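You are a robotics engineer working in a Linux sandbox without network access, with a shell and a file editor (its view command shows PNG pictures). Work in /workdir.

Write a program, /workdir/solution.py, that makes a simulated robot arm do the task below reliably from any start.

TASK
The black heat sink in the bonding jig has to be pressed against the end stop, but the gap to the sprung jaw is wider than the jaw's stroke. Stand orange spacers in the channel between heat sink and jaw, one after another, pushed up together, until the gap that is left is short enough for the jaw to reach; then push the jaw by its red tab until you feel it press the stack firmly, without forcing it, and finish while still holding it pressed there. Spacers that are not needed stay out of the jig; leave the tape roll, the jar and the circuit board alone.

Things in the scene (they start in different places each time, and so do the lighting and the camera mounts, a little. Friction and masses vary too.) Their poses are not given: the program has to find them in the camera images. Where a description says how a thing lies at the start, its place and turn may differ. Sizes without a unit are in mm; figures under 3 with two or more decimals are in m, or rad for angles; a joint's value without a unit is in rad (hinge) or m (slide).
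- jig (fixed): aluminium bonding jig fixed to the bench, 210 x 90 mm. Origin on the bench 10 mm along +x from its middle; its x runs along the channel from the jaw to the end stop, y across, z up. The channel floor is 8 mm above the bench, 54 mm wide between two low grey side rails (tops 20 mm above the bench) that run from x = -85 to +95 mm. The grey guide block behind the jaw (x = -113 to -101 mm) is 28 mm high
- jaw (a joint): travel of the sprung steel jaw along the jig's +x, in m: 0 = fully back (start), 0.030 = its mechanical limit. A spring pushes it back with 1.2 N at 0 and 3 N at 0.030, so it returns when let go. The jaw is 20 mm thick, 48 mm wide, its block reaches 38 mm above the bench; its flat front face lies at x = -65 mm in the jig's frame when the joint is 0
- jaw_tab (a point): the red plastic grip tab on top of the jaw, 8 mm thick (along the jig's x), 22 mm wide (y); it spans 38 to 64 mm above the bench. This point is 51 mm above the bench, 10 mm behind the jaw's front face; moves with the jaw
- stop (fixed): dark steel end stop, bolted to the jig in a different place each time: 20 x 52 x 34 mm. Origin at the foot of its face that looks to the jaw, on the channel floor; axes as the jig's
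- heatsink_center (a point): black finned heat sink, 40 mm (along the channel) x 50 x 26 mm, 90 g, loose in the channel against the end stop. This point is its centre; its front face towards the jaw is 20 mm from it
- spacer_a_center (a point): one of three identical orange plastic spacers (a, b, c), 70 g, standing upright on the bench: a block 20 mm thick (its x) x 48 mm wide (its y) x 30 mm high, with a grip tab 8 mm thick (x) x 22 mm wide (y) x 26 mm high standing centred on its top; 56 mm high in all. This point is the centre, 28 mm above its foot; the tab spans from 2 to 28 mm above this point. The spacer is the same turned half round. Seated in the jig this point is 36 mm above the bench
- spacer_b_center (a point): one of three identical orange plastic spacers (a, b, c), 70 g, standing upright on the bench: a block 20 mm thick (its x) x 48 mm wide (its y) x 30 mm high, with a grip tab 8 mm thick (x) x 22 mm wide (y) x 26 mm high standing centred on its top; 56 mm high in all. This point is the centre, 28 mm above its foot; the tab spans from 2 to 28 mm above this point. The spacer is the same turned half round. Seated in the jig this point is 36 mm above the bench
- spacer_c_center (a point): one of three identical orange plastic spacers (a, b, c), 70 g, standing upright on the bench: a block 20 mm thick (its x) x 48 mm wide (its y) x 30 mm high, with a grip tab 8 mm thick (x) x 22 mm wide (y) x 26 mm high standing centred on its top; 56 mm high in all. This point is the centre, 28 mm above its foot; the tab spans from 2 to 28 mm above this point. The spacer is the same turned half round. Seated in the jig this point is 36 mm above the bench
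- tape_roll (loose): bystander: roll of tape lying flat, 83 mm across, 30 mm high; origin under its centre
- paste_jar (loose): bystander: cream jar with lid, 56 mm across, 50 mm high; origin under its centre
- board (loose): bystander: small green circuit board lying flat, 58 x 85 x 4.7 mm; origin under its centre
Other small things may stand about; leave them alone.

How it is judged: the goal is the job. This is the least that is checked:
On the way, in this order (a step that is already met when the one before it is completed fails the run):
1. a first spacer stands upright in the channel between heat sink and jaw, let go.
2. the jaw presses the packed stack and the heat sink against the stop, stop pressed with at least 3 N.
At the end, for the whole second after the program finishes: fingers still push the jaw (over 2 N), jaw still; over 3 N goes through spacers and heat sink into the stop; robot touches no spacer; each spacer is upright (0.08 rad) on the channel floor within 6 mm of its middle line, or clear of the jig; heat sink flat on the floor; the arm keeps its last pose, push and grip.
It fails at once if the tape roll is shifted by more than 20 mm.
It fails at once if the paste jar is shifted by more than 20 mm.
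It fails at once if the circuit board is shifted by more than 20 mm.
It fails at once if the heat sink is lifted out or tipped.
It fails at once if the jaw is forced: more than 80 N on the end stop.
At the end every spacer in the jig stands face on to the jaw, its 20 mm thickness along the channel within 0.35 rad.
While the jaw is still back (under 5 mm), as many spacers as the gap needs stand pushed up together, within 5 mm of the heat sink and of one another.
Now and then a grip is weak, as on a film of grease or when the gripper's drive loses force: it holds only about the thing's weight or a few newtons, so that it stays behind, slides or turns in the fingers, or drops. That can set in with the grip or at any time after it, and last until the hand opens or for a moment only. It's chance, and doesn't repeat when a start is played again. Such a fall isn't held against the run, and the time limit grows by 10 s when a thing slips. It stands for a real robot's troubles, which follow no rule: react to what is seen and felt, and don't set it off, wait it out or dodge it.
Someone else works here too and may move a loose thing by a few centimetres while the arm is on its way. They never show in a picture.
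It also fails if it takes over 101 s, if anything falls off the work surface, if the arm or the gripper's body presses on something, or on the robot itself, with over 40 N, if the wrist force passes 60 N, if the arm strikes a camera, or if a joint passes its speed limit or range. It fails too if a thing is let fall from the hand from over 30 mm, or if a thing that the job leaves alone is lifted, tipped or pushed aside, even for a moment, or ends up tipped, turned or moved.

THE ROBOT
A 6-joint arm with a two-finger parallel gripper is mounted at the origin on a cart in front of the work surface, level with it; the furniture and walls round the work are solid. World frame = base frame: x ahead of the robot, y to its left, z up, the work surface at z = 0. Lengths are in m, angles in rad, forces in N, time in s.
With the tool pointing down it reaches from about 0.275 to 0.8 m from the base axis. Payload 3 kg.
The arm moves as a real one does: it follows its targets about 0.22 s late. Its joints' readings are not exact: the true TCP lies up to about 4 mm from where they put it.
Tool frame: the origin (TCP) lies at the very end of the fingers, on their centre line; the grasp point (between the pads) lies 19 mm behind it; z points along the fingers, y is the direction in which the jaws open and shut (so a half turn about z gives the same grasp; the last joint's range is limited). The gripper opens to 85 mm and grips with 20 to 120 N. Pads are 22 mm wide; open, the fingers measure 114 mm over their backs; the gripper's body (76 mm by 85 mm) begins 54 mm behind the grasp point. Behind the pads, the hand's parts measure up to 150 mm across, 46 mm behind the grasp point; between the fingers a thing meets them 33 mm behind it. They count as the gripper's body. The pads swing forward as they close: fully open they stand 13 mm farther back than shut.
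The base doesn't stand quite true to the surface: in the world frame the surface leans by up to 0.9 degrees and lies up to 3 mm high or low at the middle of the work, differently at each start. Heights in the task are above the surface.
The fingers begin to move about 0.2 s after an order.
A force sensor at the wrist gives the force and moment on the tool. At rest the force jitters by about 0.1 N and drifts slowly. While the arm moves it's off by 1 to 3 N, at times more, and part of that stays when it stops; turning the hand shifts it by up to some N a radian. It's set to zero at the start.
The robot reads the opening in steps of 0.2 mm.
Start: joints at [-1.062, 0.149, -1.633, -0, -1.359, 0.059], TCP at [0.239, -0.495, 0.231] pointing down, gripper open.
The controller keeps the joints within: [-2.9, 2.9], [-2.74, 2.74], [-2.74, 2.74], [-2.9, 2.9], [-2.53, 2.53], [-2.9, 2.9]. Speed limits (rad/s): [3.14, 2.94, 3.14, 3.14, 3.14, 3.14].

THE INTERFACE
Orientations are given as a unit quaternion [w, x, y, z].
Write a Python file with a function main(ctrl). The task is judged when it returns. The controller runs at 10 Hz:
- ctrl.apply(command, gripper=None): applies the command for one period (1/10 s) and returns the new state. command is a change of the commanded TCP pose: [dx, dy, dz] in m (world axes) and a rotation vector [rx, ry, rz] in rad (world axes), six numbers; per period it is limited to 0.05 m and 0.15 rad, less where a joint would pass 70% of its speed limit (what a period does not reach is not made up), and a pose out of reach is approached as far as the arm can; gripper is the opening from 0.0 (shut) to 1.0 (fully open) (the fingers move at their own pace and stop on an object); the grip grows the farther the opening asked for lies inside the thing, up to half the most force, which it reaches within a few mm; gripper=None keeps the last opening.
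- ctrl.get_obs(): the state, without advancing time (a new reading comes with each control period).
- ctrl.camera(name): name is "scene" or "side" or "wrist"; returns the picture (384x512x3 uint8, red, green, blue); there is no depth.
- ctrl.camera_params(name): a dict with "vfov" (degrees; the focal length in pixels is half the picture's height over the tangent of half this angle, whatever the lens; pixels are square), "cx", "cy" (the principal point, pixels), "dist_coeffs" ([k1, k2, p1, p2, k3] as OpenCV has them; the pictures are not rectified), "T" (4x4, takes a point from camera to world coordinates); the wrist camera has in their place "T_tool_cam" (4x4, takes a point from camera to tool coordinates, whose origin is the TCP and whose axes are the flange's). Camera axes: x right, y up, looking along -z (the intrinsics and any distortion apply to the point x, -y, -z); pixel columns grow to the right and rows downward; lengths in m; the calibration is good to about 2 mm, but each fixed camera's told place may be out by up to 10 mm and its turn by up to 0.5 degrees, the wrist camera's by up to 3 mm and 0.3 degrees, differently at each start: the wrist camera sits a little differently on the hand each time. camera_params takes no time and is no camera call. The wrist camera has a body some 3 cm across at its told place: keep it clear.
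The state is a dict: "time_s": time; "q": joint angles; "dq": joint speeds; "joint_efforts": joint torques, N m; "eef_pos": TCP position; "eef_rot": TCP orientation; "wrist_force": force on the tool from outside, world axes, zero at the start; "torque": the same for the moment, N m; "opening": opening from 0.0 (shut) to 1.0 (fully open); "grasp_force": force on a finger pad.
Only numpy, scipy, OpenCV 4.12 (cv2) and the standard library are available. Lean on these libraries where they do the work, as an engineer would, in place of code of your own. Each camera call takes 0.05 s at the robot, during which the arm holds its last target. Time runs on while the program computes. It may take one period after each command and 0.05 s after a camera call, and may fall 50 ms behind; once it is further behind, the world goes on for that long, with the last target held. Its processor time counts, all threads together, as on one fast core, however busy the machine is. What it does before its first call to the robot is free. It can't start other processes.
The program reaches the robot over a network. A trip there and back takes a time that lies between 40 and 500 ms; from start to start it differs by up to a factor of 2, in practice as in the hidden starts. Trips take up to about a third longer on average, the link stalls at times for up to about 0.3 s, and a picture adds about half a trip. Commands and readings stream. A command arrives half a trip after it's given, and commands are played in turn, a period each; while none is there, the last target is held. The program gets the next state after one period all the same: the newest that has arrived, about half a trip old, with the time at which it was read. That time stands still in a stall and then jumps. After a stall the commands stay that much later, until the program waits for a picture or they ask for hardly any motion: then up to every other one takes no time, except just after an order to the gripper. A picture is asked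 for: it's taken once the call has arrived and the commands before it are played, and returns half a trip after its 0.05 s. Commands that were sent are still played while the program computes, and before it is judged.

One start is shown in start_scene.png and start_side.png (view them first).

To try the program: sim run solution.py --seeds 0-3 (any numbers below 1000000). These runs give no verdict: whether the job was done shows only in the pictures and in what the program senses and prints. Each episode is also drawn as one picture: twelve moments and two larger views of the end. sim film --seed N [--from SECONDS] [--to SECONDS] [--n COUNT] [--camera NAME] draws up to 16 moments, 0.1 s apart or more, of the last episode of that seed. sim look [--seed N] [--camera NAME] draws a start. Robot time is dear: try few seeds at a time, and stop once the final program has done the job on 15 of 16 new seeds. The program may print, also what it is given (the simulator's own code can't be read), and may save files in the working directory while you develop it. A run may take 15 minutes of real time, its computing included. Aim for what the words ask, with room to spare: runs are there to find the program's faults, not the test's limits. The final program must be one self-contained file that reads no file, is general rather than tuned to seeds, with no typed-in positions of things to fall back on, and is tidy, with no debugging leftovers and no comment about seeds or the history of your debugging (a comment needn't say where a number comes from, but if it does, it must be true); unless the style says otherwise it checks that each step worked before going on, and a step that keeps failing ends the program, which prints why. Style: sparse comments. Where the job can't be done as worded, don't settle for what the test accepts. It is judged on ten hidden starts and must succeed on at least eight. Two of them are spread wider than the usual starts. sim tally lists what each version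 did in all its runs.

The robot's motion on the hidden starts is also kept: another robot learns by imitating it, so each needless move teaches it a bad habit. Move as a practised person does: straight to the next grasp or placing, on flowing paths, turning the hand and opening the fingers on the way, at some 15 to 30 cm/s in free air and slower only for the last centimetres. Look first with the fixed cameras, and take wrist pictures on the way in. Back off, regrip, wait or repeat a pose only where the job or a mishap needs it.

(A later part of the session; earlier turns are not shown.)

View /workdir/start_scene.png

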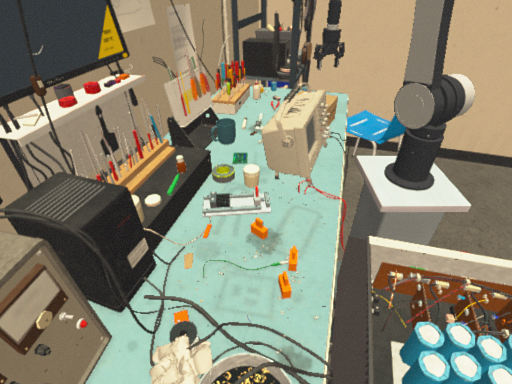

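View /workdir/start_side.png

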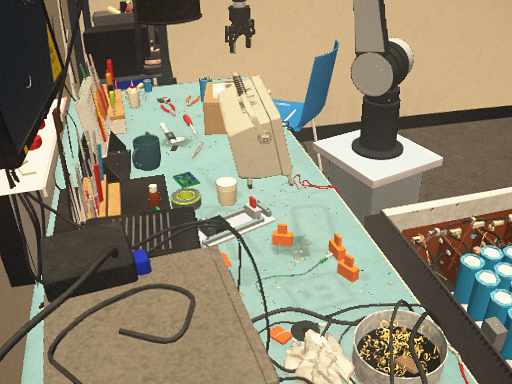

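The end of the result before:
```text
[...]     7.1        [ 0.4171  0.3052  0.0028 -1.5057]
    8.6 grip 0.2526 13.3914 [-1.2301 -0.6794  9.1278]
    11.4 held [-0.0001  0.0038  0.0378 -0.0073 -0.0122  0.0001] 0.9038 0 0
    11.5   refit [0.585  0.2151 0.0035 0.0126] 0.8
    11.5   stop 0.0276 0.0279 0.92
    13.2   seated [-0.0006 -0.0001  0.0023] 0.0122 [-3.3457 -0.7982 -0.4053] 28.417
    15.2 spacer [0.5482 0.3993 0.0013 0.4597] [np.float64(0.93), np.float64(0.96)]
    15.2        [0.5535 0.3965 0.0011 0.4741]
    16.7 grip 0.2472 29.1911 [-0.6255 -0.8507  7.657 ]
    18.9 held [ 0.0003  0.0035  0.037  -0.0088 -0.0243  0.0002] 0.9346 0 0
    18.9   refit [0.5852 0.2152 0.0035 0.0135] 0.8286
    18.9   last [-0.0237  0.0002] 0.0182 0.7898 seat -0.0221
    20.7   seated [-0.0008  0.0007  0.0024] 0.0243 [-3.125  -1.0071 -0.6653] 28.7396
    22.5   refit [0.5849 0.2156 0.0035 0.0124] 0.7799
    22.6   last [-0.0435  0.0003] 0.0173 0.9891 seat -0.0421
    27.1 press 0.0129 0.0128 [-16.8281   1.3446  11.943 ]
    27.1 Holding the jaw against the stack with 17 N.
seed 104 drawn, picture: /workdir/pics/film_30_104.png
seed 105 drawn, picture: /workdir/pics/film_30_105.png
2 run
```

```bash
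cd /workdir && sim run solution.py --seeds 200-203
```

```text
seed 200: ran (26.62 s, 1.07 s of it while the program computed)
  peaks (forces smoothed over 0.04 s; joint_speed as a share of its limit): {'wrist_N': 18.42, 'joint_speed': 0.2}
  printed:
    The gap of 62 mm needs 2 spacer(s).
    Holding the jaw against the stack with 15 N.
seed 201: ran (27.75 s, 0.92 s of it while the program computed)
  peaks (forces smoothed over 0.04 s; joint_speed as a share of its limit): {'wrist_N': 19.89, 'joint_speed': 0.24}
  printed:
    The gap of 67 mm needs 2 spacer(s).
    Holding the jaw against the stack with 16 N.
seed 202: ran (20.6 s, 0.96 s of it while the program computed)
  peaks (forces smoothed over 0.04 s; joint_speed as a share of its limit): {'wrist_N': 17.79, 'joint_speed': 0.22}
  printed:
    The gap of 48 mm needs 1 spacer(s).
    Holding the jaw against the stack with 16 N.
seed 203: ran (20.34 s, 0.94 s of it while the program computed)
  peaks (forces smoothed over 0.04 s; joint_speed as a share of its limit): {'wrist_N': 19.21, 'joint_speed': 0.48}
  printed:
    The gap of 48 mm needs 1 spacer(s).
    Holding the jaw against the stack with 16 N.
seed 200 drawn, picture: /workdir/pics/film_34_200.png
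seed 201 drawn, picture: /workdir/pics/film_34_201.png
seed 202 drawn, picture: /workdir/pics/film_34_202.png
seed 203 drawn, picture: /workdir/pics/film_34_203.png
4 run
```

View /workdir/pics/film_34_200.png

View /workdir/pics/film_34_202.png

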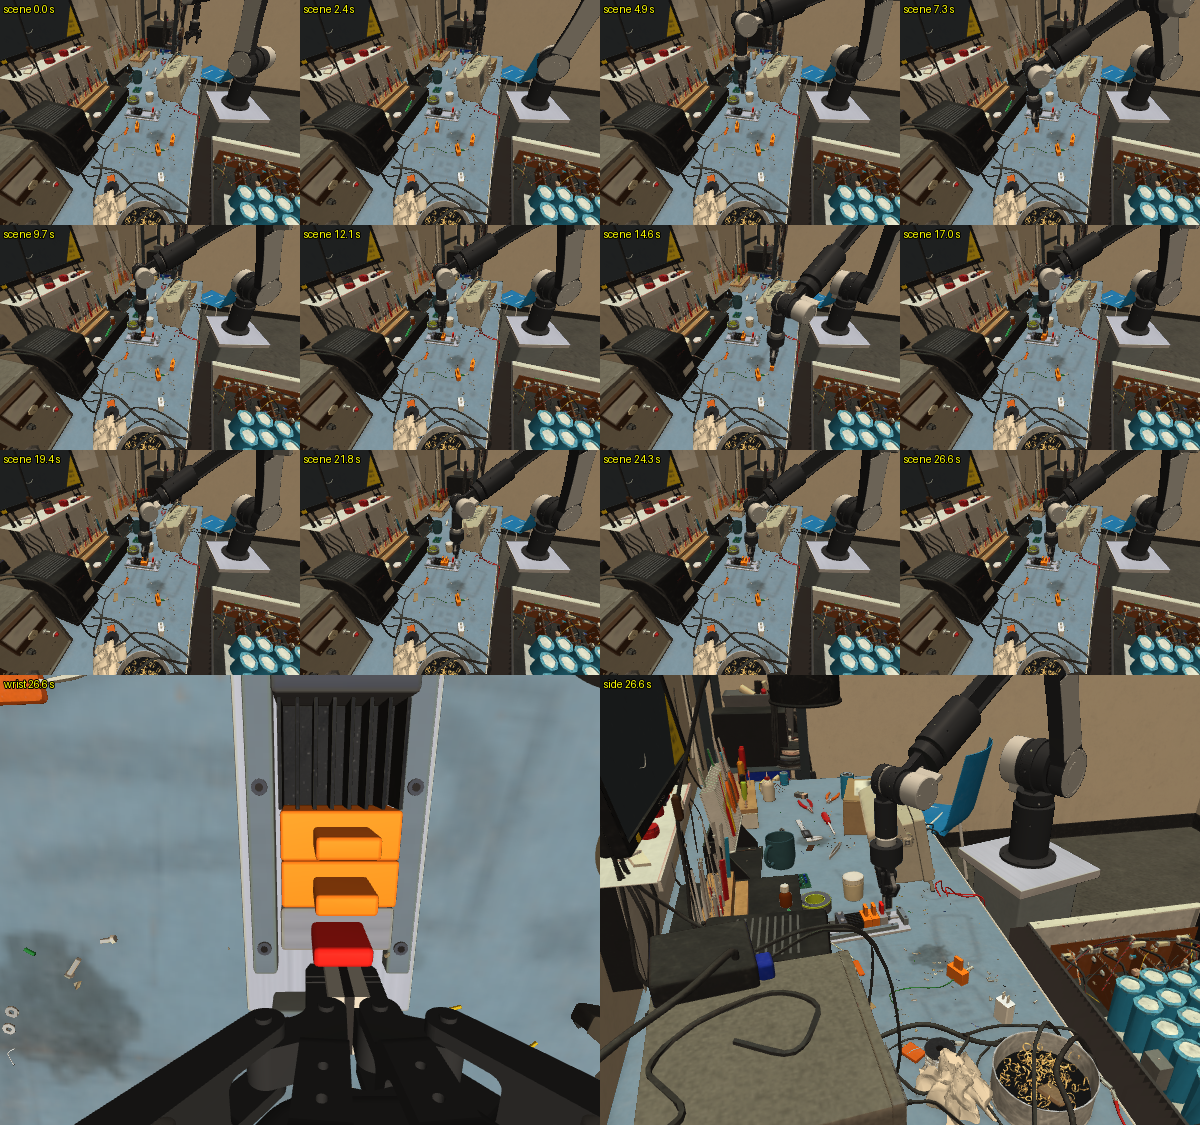

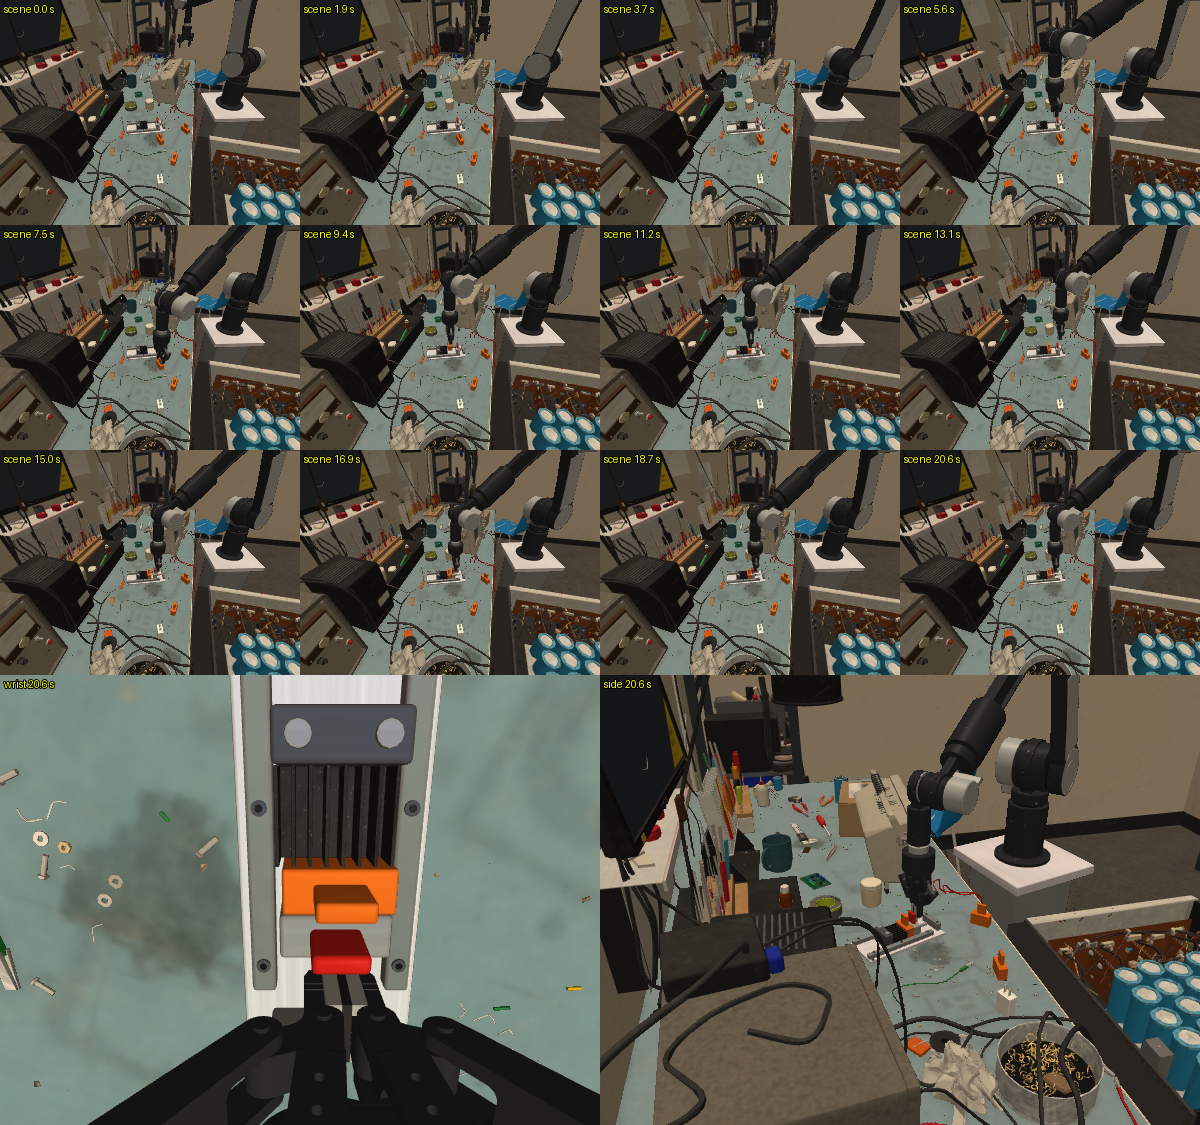

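```bash
cd /workdir && cat > ends.py <<'E'
import sys,glob,cv2,numpy as np
t=[]
for s in sys.argv[1:]:
    f=sorted(glob.glob(f'pics/film_*_{s}.png'),key=lambda p:int(p.split('_')[1]))[-1]
    im=cv2.imread(f); c=cv2.resize(im[675:1015,225:455],None,fx=2,fy=2,interpolation=cv2.INTER_CUBIC)
    cv2.putText(c,s,(5,25),0,0.8,(0,255,255),2); t.append(c)
cv2.imwrite('ends.png',np.hstack(t))
E
python3 ends.py 200 201 202 203
```

View /workdir/ends.png

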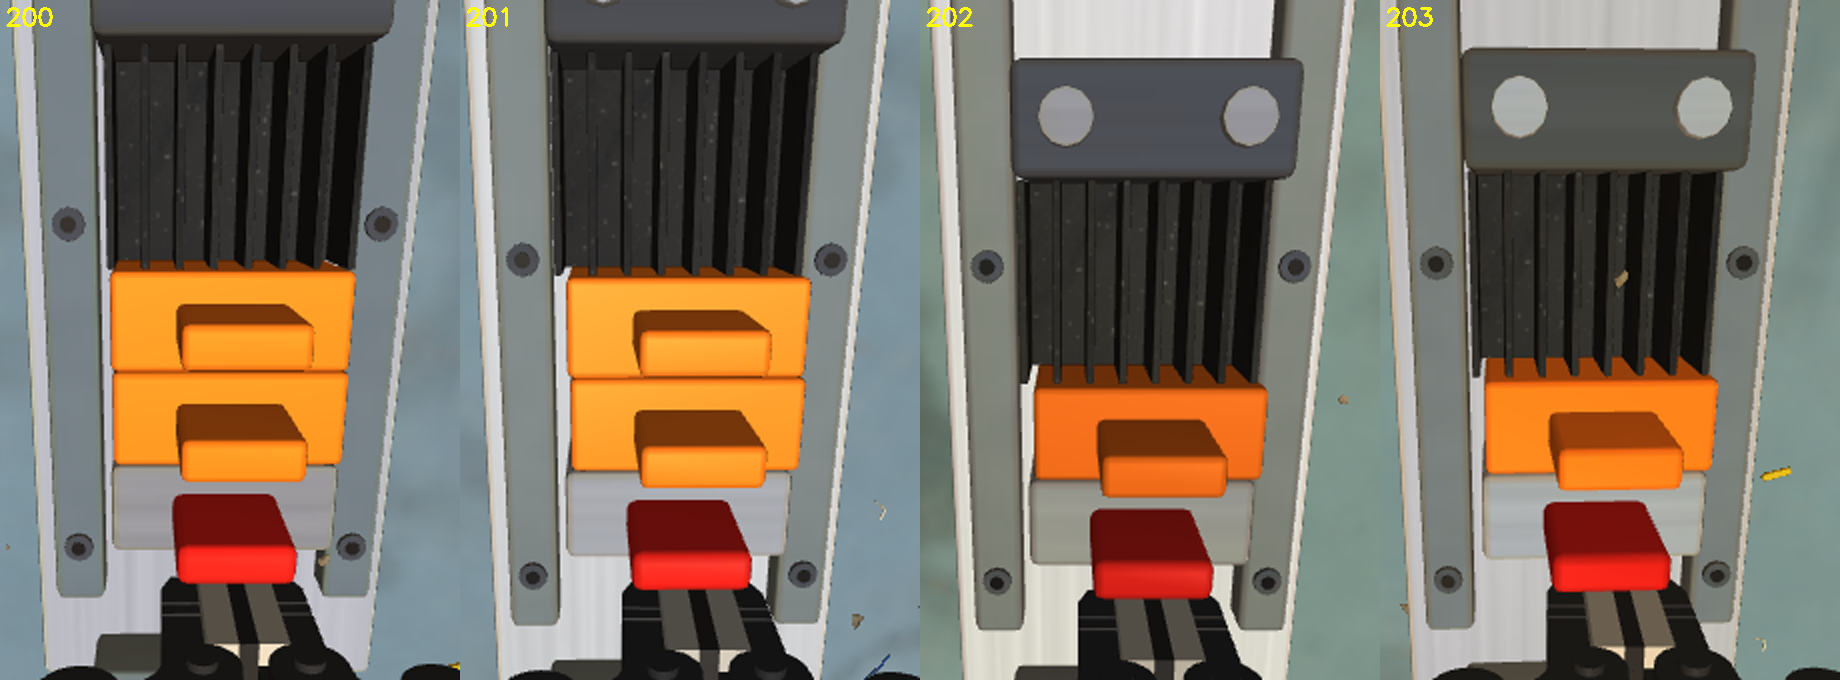

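```bash
cd /workdir && sim run solution.py --seeds 204-207 && python3 ends.py 204 205 206 207
```

View /workdir/ends.png

```text
seed 204: ran (19.87 s, 0.92 s of it while the program computed)
  peaks (forces smoothed over 0.04 s; joint_speed as a share of its limit): {'wrist_N': 19.72, 'joint_speed': 0.21}
  printed:
    The gap of 32 mm needs 1 spacer(s).
    Holding the jaw against the stack with 16 N.
seed 205: ran (25.58 s, 1.07 s of it while the program computed)
  peaks (forces smoothed over 0.04 s; joint_speed as a share of its limit): {'wrist_N': 20.49, 'joint_speed': 0.34}; upsets: ['spacer_a was moved 21 mm at 5.5 s']
  printed:
    The gap of 54 mm needs 2 spacer(s).
    Holding the jaw against the stack with 18 N.
seed 206: ran (38.89 s, 1.04 s of it while the program computed)
  peaks (forces smoothed over 0.04 s; joint_speed as a share of its limit): {'wrist_N': 19.47, 'joint_speed': 0.46}; upsets: ['spacer_a was moved 22 mm at 5.1 s']
  printed:
    The gap of 79 mm needs 3 spacer(s).
    Mishap: the spacer slipped out of the fingers
    Holding the jaw against the stack with 16 N.
seed 207: ran (34.78 s, 1.12 s of it while the program computed)
  peaks (forces smoothed over 0.04 s; joint_speed as a share of its limit): {'wrist_N': 20.61, 'joint_speed': 0.5}; upsets: ['spacer_a was moved 16 mm at 4.1 s']
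  printed:
    The gap of 75 mm needs 3 spacer(s).
    Holding the jaw against the stack with 16 N.
seed 204 drawn, picture: /workdir/pics/film_38_204.png
seed 205 drawn, picture: /workdir/pics/film_38_205.png
seed 206 drawn, picture: /workdir/pics/film_38_206.png
seed 207 drawn, picture: /workdir/pics/film_38_207.png
4 run
```

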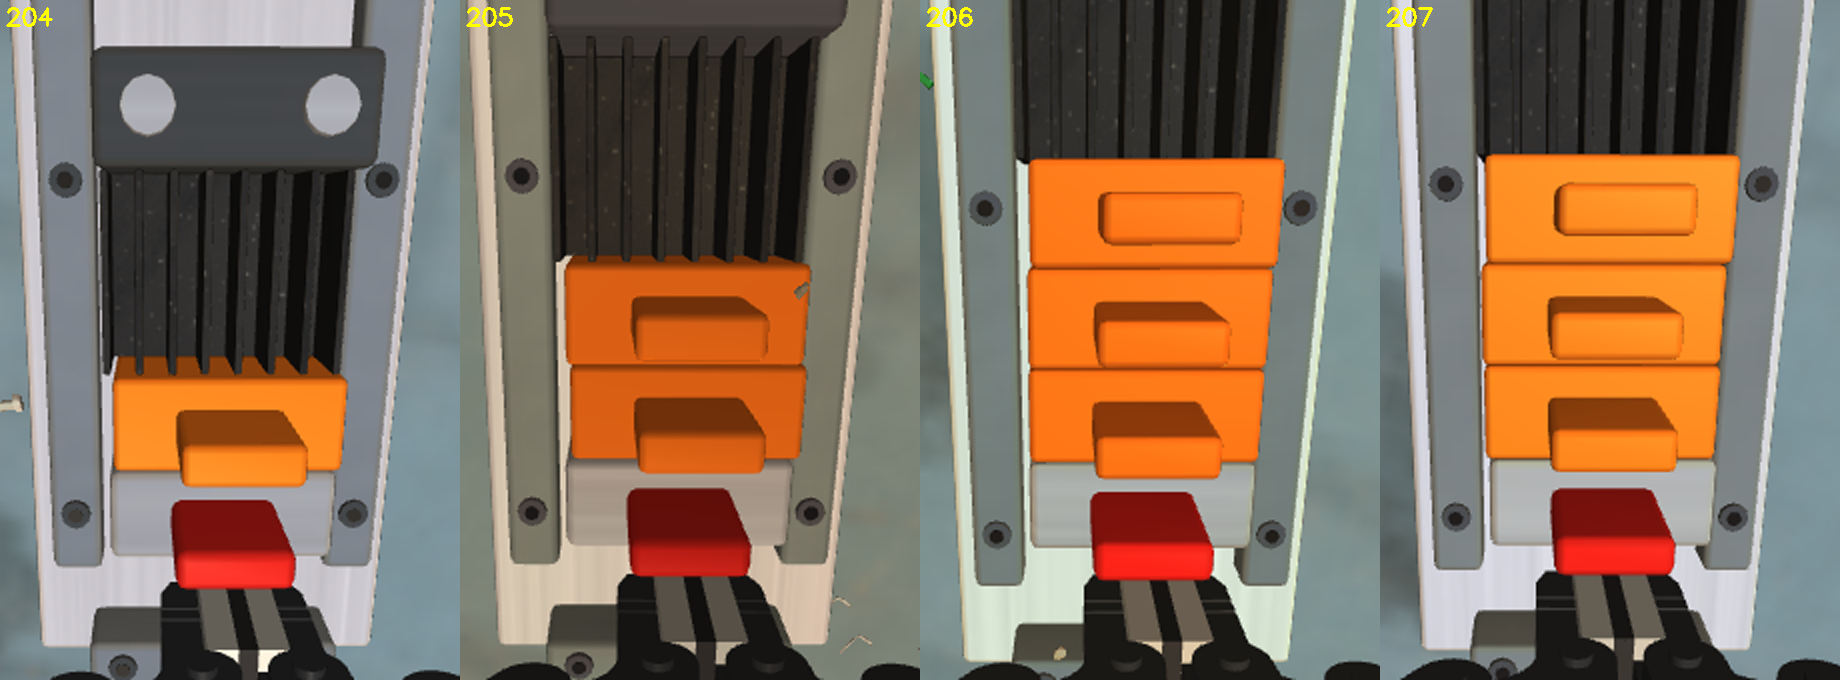

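View /workdir/pics/film_38_206.png

```bash
cd /workdir && sim run solution.py --seeds 208-211 && python3 ends.py 208 209 210 211
```

View /workdir/ends.png

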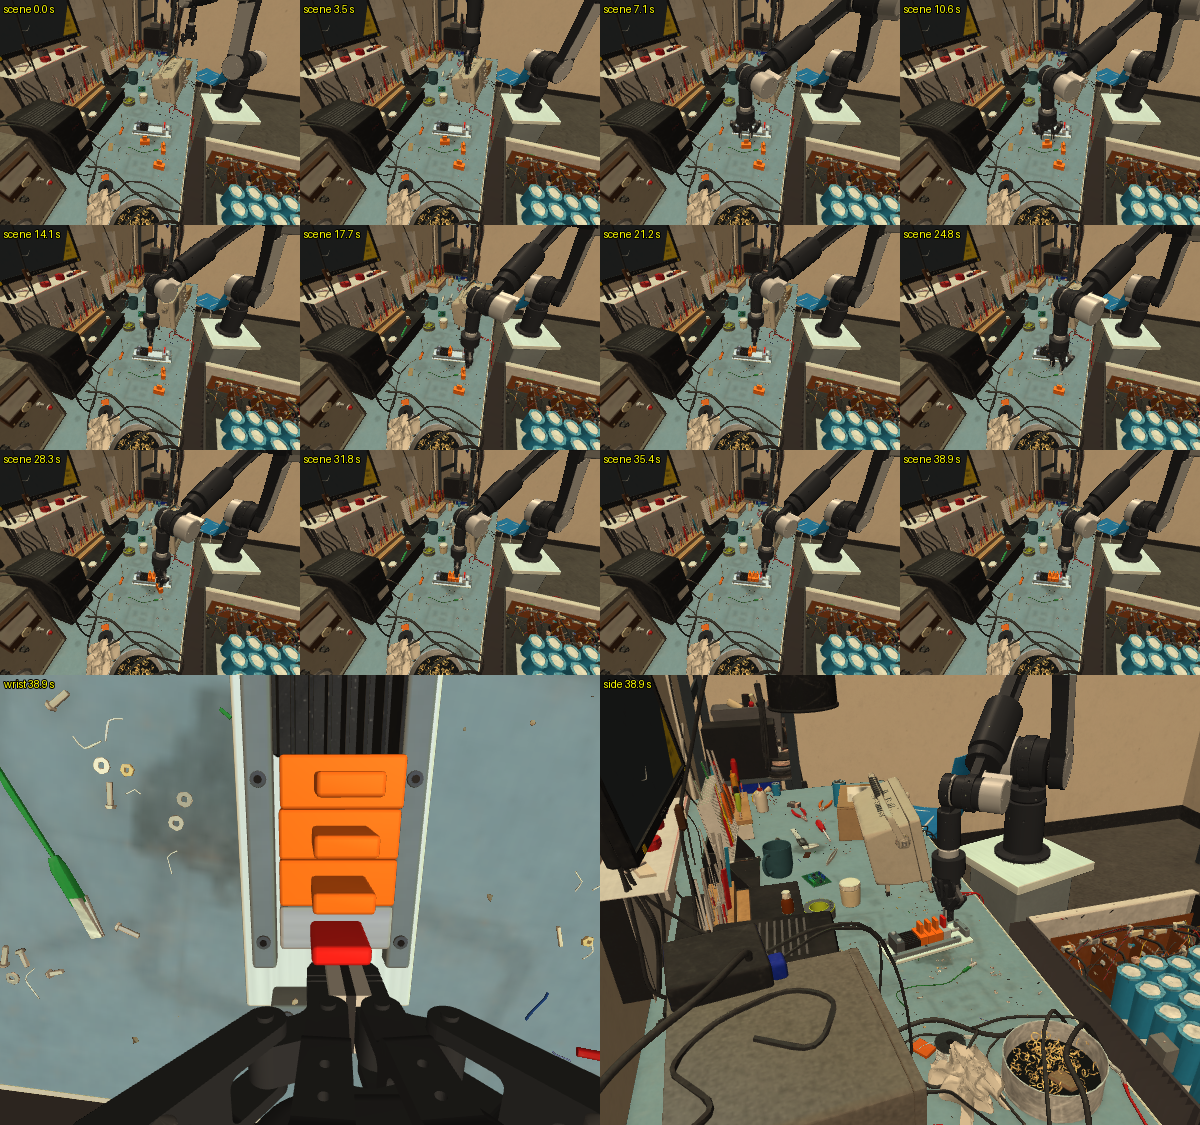

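```text
seed 208: ran (27.55 s, 0.92 s of it while the program computed)
  peaks (forces smoothed over 0.04 s; joint_speed as a share of its limit): {'wrist_N': 19.26, 'joint_speed': 0.26}
  printed:
    The gap of 61 mm needs 2 spacer(s).
    Holding the jaw against the stack with 16 N.
seed 209: ran (19.96 s, 0.86 s of it while the program computed)
  peaks (forces smoothed over 0.04 s; joint_speed as a share of its limit): {'wrist_N': 20.96, 'joint_speed': 0.48}
  printed:
    The gap of 33 mm needs 1 spacer(s).
    Holding the jaw against the stack with 16 N.
seed 210: ran (23.95 s, 0.72 s of it while the program computed)
  peaks (forces smoothed over 0.04 s; joint_speed as a share of its limit): {'wrist_N': 19.16, 'joint_speed': 0.4}; upsets: ['spacer_a was moved 23 mm at 5.2 s']
  printed:
    The gap of 32 mm needs 1 spacer(s).
    Mishap: the spacer slipped out of the fingers
    Holding the jaw against the stack with 16 N.
seed 211: ran (30.47 s, 1.1 s of it while the program computed)
  peaks (forces smoothed over 0.04 s; joint_speed as a share of its limit): {'wrist_N': 19.08, 'joint_speed': 0.53}; upsets: ['spacer_a was moved 22 mm at 5.3 s']
  printed:
    The gap of 55 mm needs 2 spacer(s).
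    Mishap: the spacer slipped out of the fingers
    Holding the jaw against the stack with 16 N.
seed 208 drawn, picture: /workdir/pics/film_42_208.png
seed 209 drawn, picture: /workdir/pics/film_42_209.png
seed 210 drawn, picture: /workdir/pics/film_42_210.png
seed 211 drawn, picture: /workdir/pics/film_42_211.png
4 run
```

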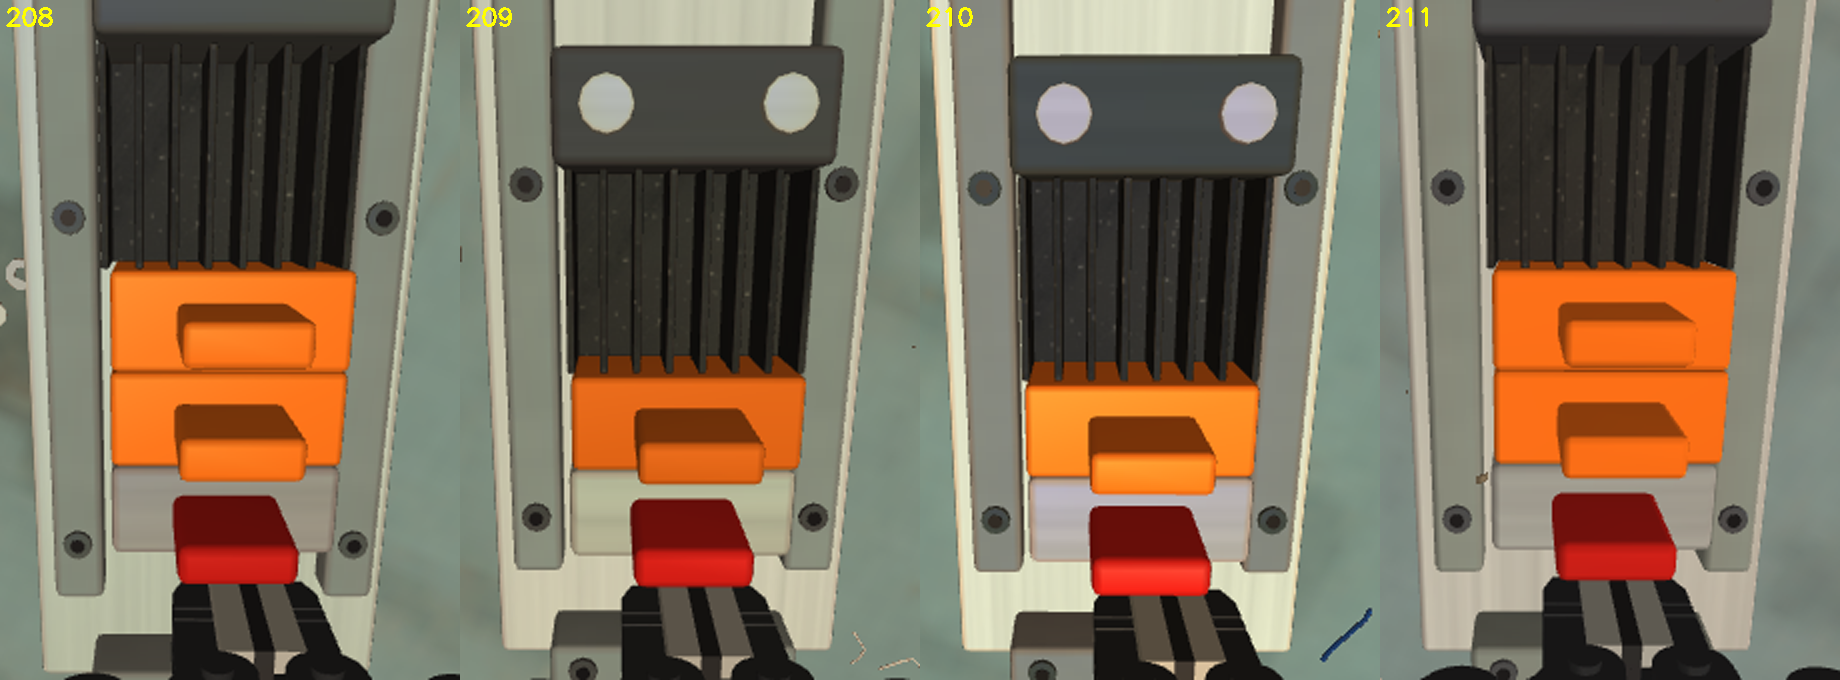

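```bash
cd /workdir && sim film --seed 210 --from 5 --to 11 --n 16 --camera wrist; sim film --seed 211 --from 5 --to 11 --n 16 --camera wrist
```

```text
picture: /workdir/pics/part_3_210.png
picture: /workdir/pics/part_4_211.png
```

View /workdir/pics/part_3_210.png

View /workdir/pics/part_4_211.png

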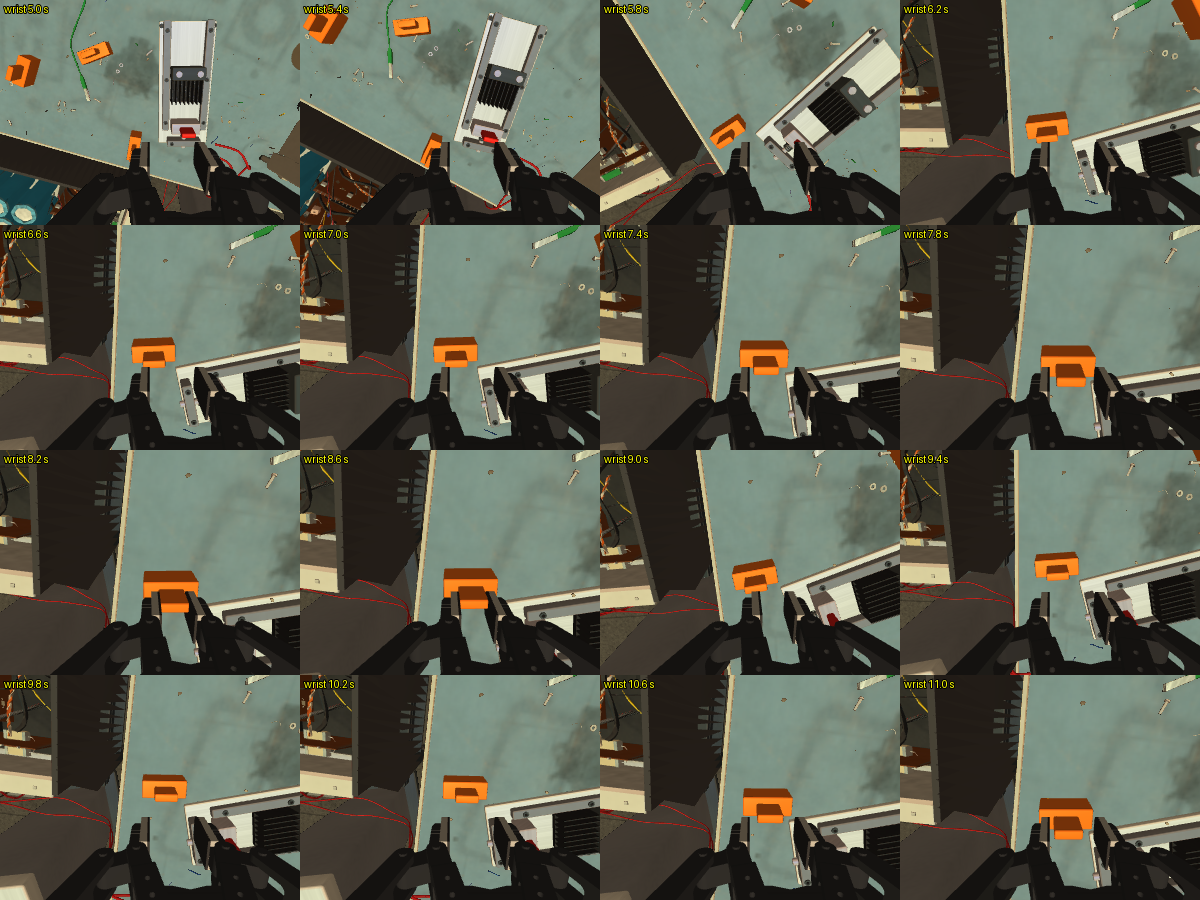

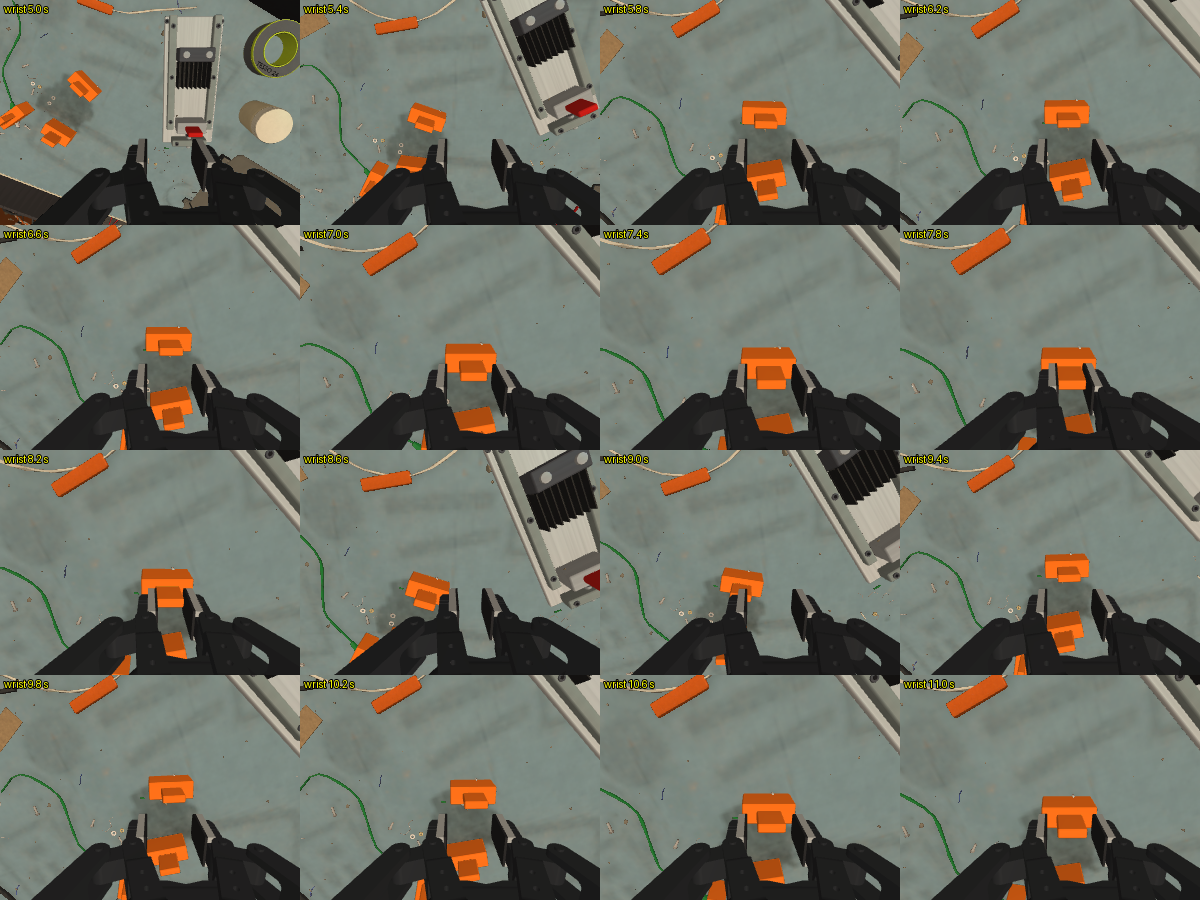

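```bash
cd /workdir && sim run solution.py --seeds 212-215 && python3 ends.py 212 213 214 215
```

View /workdir/ends.png

```text
seed 212: ran (4.89 s, 0.52 s of it while the program computed)
  peaks (forces smoothed over 0.04 s; joint_speed as a share of its limit): {'wrist_N': 0.87, 'joint_speed': 0.38}
  printed:
    Stopped: the wrist camera does not show the jig and its load
seed 213: ran (19.56 s, 0.86 s of it while the program computed)
  peaks (forces smoothed over 0.04 s; joint_speed as a share of its limit): {'wrist_N': 19.83, 'joint_speed': 0.51}
  printed:
    The gap of 32 mm needs 1 spacer(s).
    Holding the jaw against the stack with 16 N.
seed 214: ran (35.47 s, 1.17 s of it while the program computed)
  peaks (forces smoothed over 0.04 s; joint_speed as a share of its limit): {'wrist_N': 19.37, 'joint_speed': 0.39}; upsets: ['spacer_a was moved 24 mm at 8.3 s']
  printed:
    The gap of 74 mm needs 3 spacer(s).
    Holding the jaw against the stack with 16 N.
seed 215: ran (28.55 s, 1.06 s of it while the program computed)
  peaks (forces smoothed over 0.04 s; joint_speed as a share of its limit): {'wrist_N': 19.73, 'joint_speed': 0.26}; upsets: ['spacer_a was moved 25 mm at 5.5 s']
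  printed:
    The gap of 60 mm needs 2 spacer(s).
    Holding the jaw against the stack with 17 N.
seed 212 drawn, picture: /workdir/pics/film_46_212.png
seed 213 drawn, picture: /workdir/pics/film_46_213.png
seed 214 drawn, picture: /workdir/pics/film_46_214.png
seed 215 drawn, picture: /workdir/pics/film_46_215.png
4 run
```

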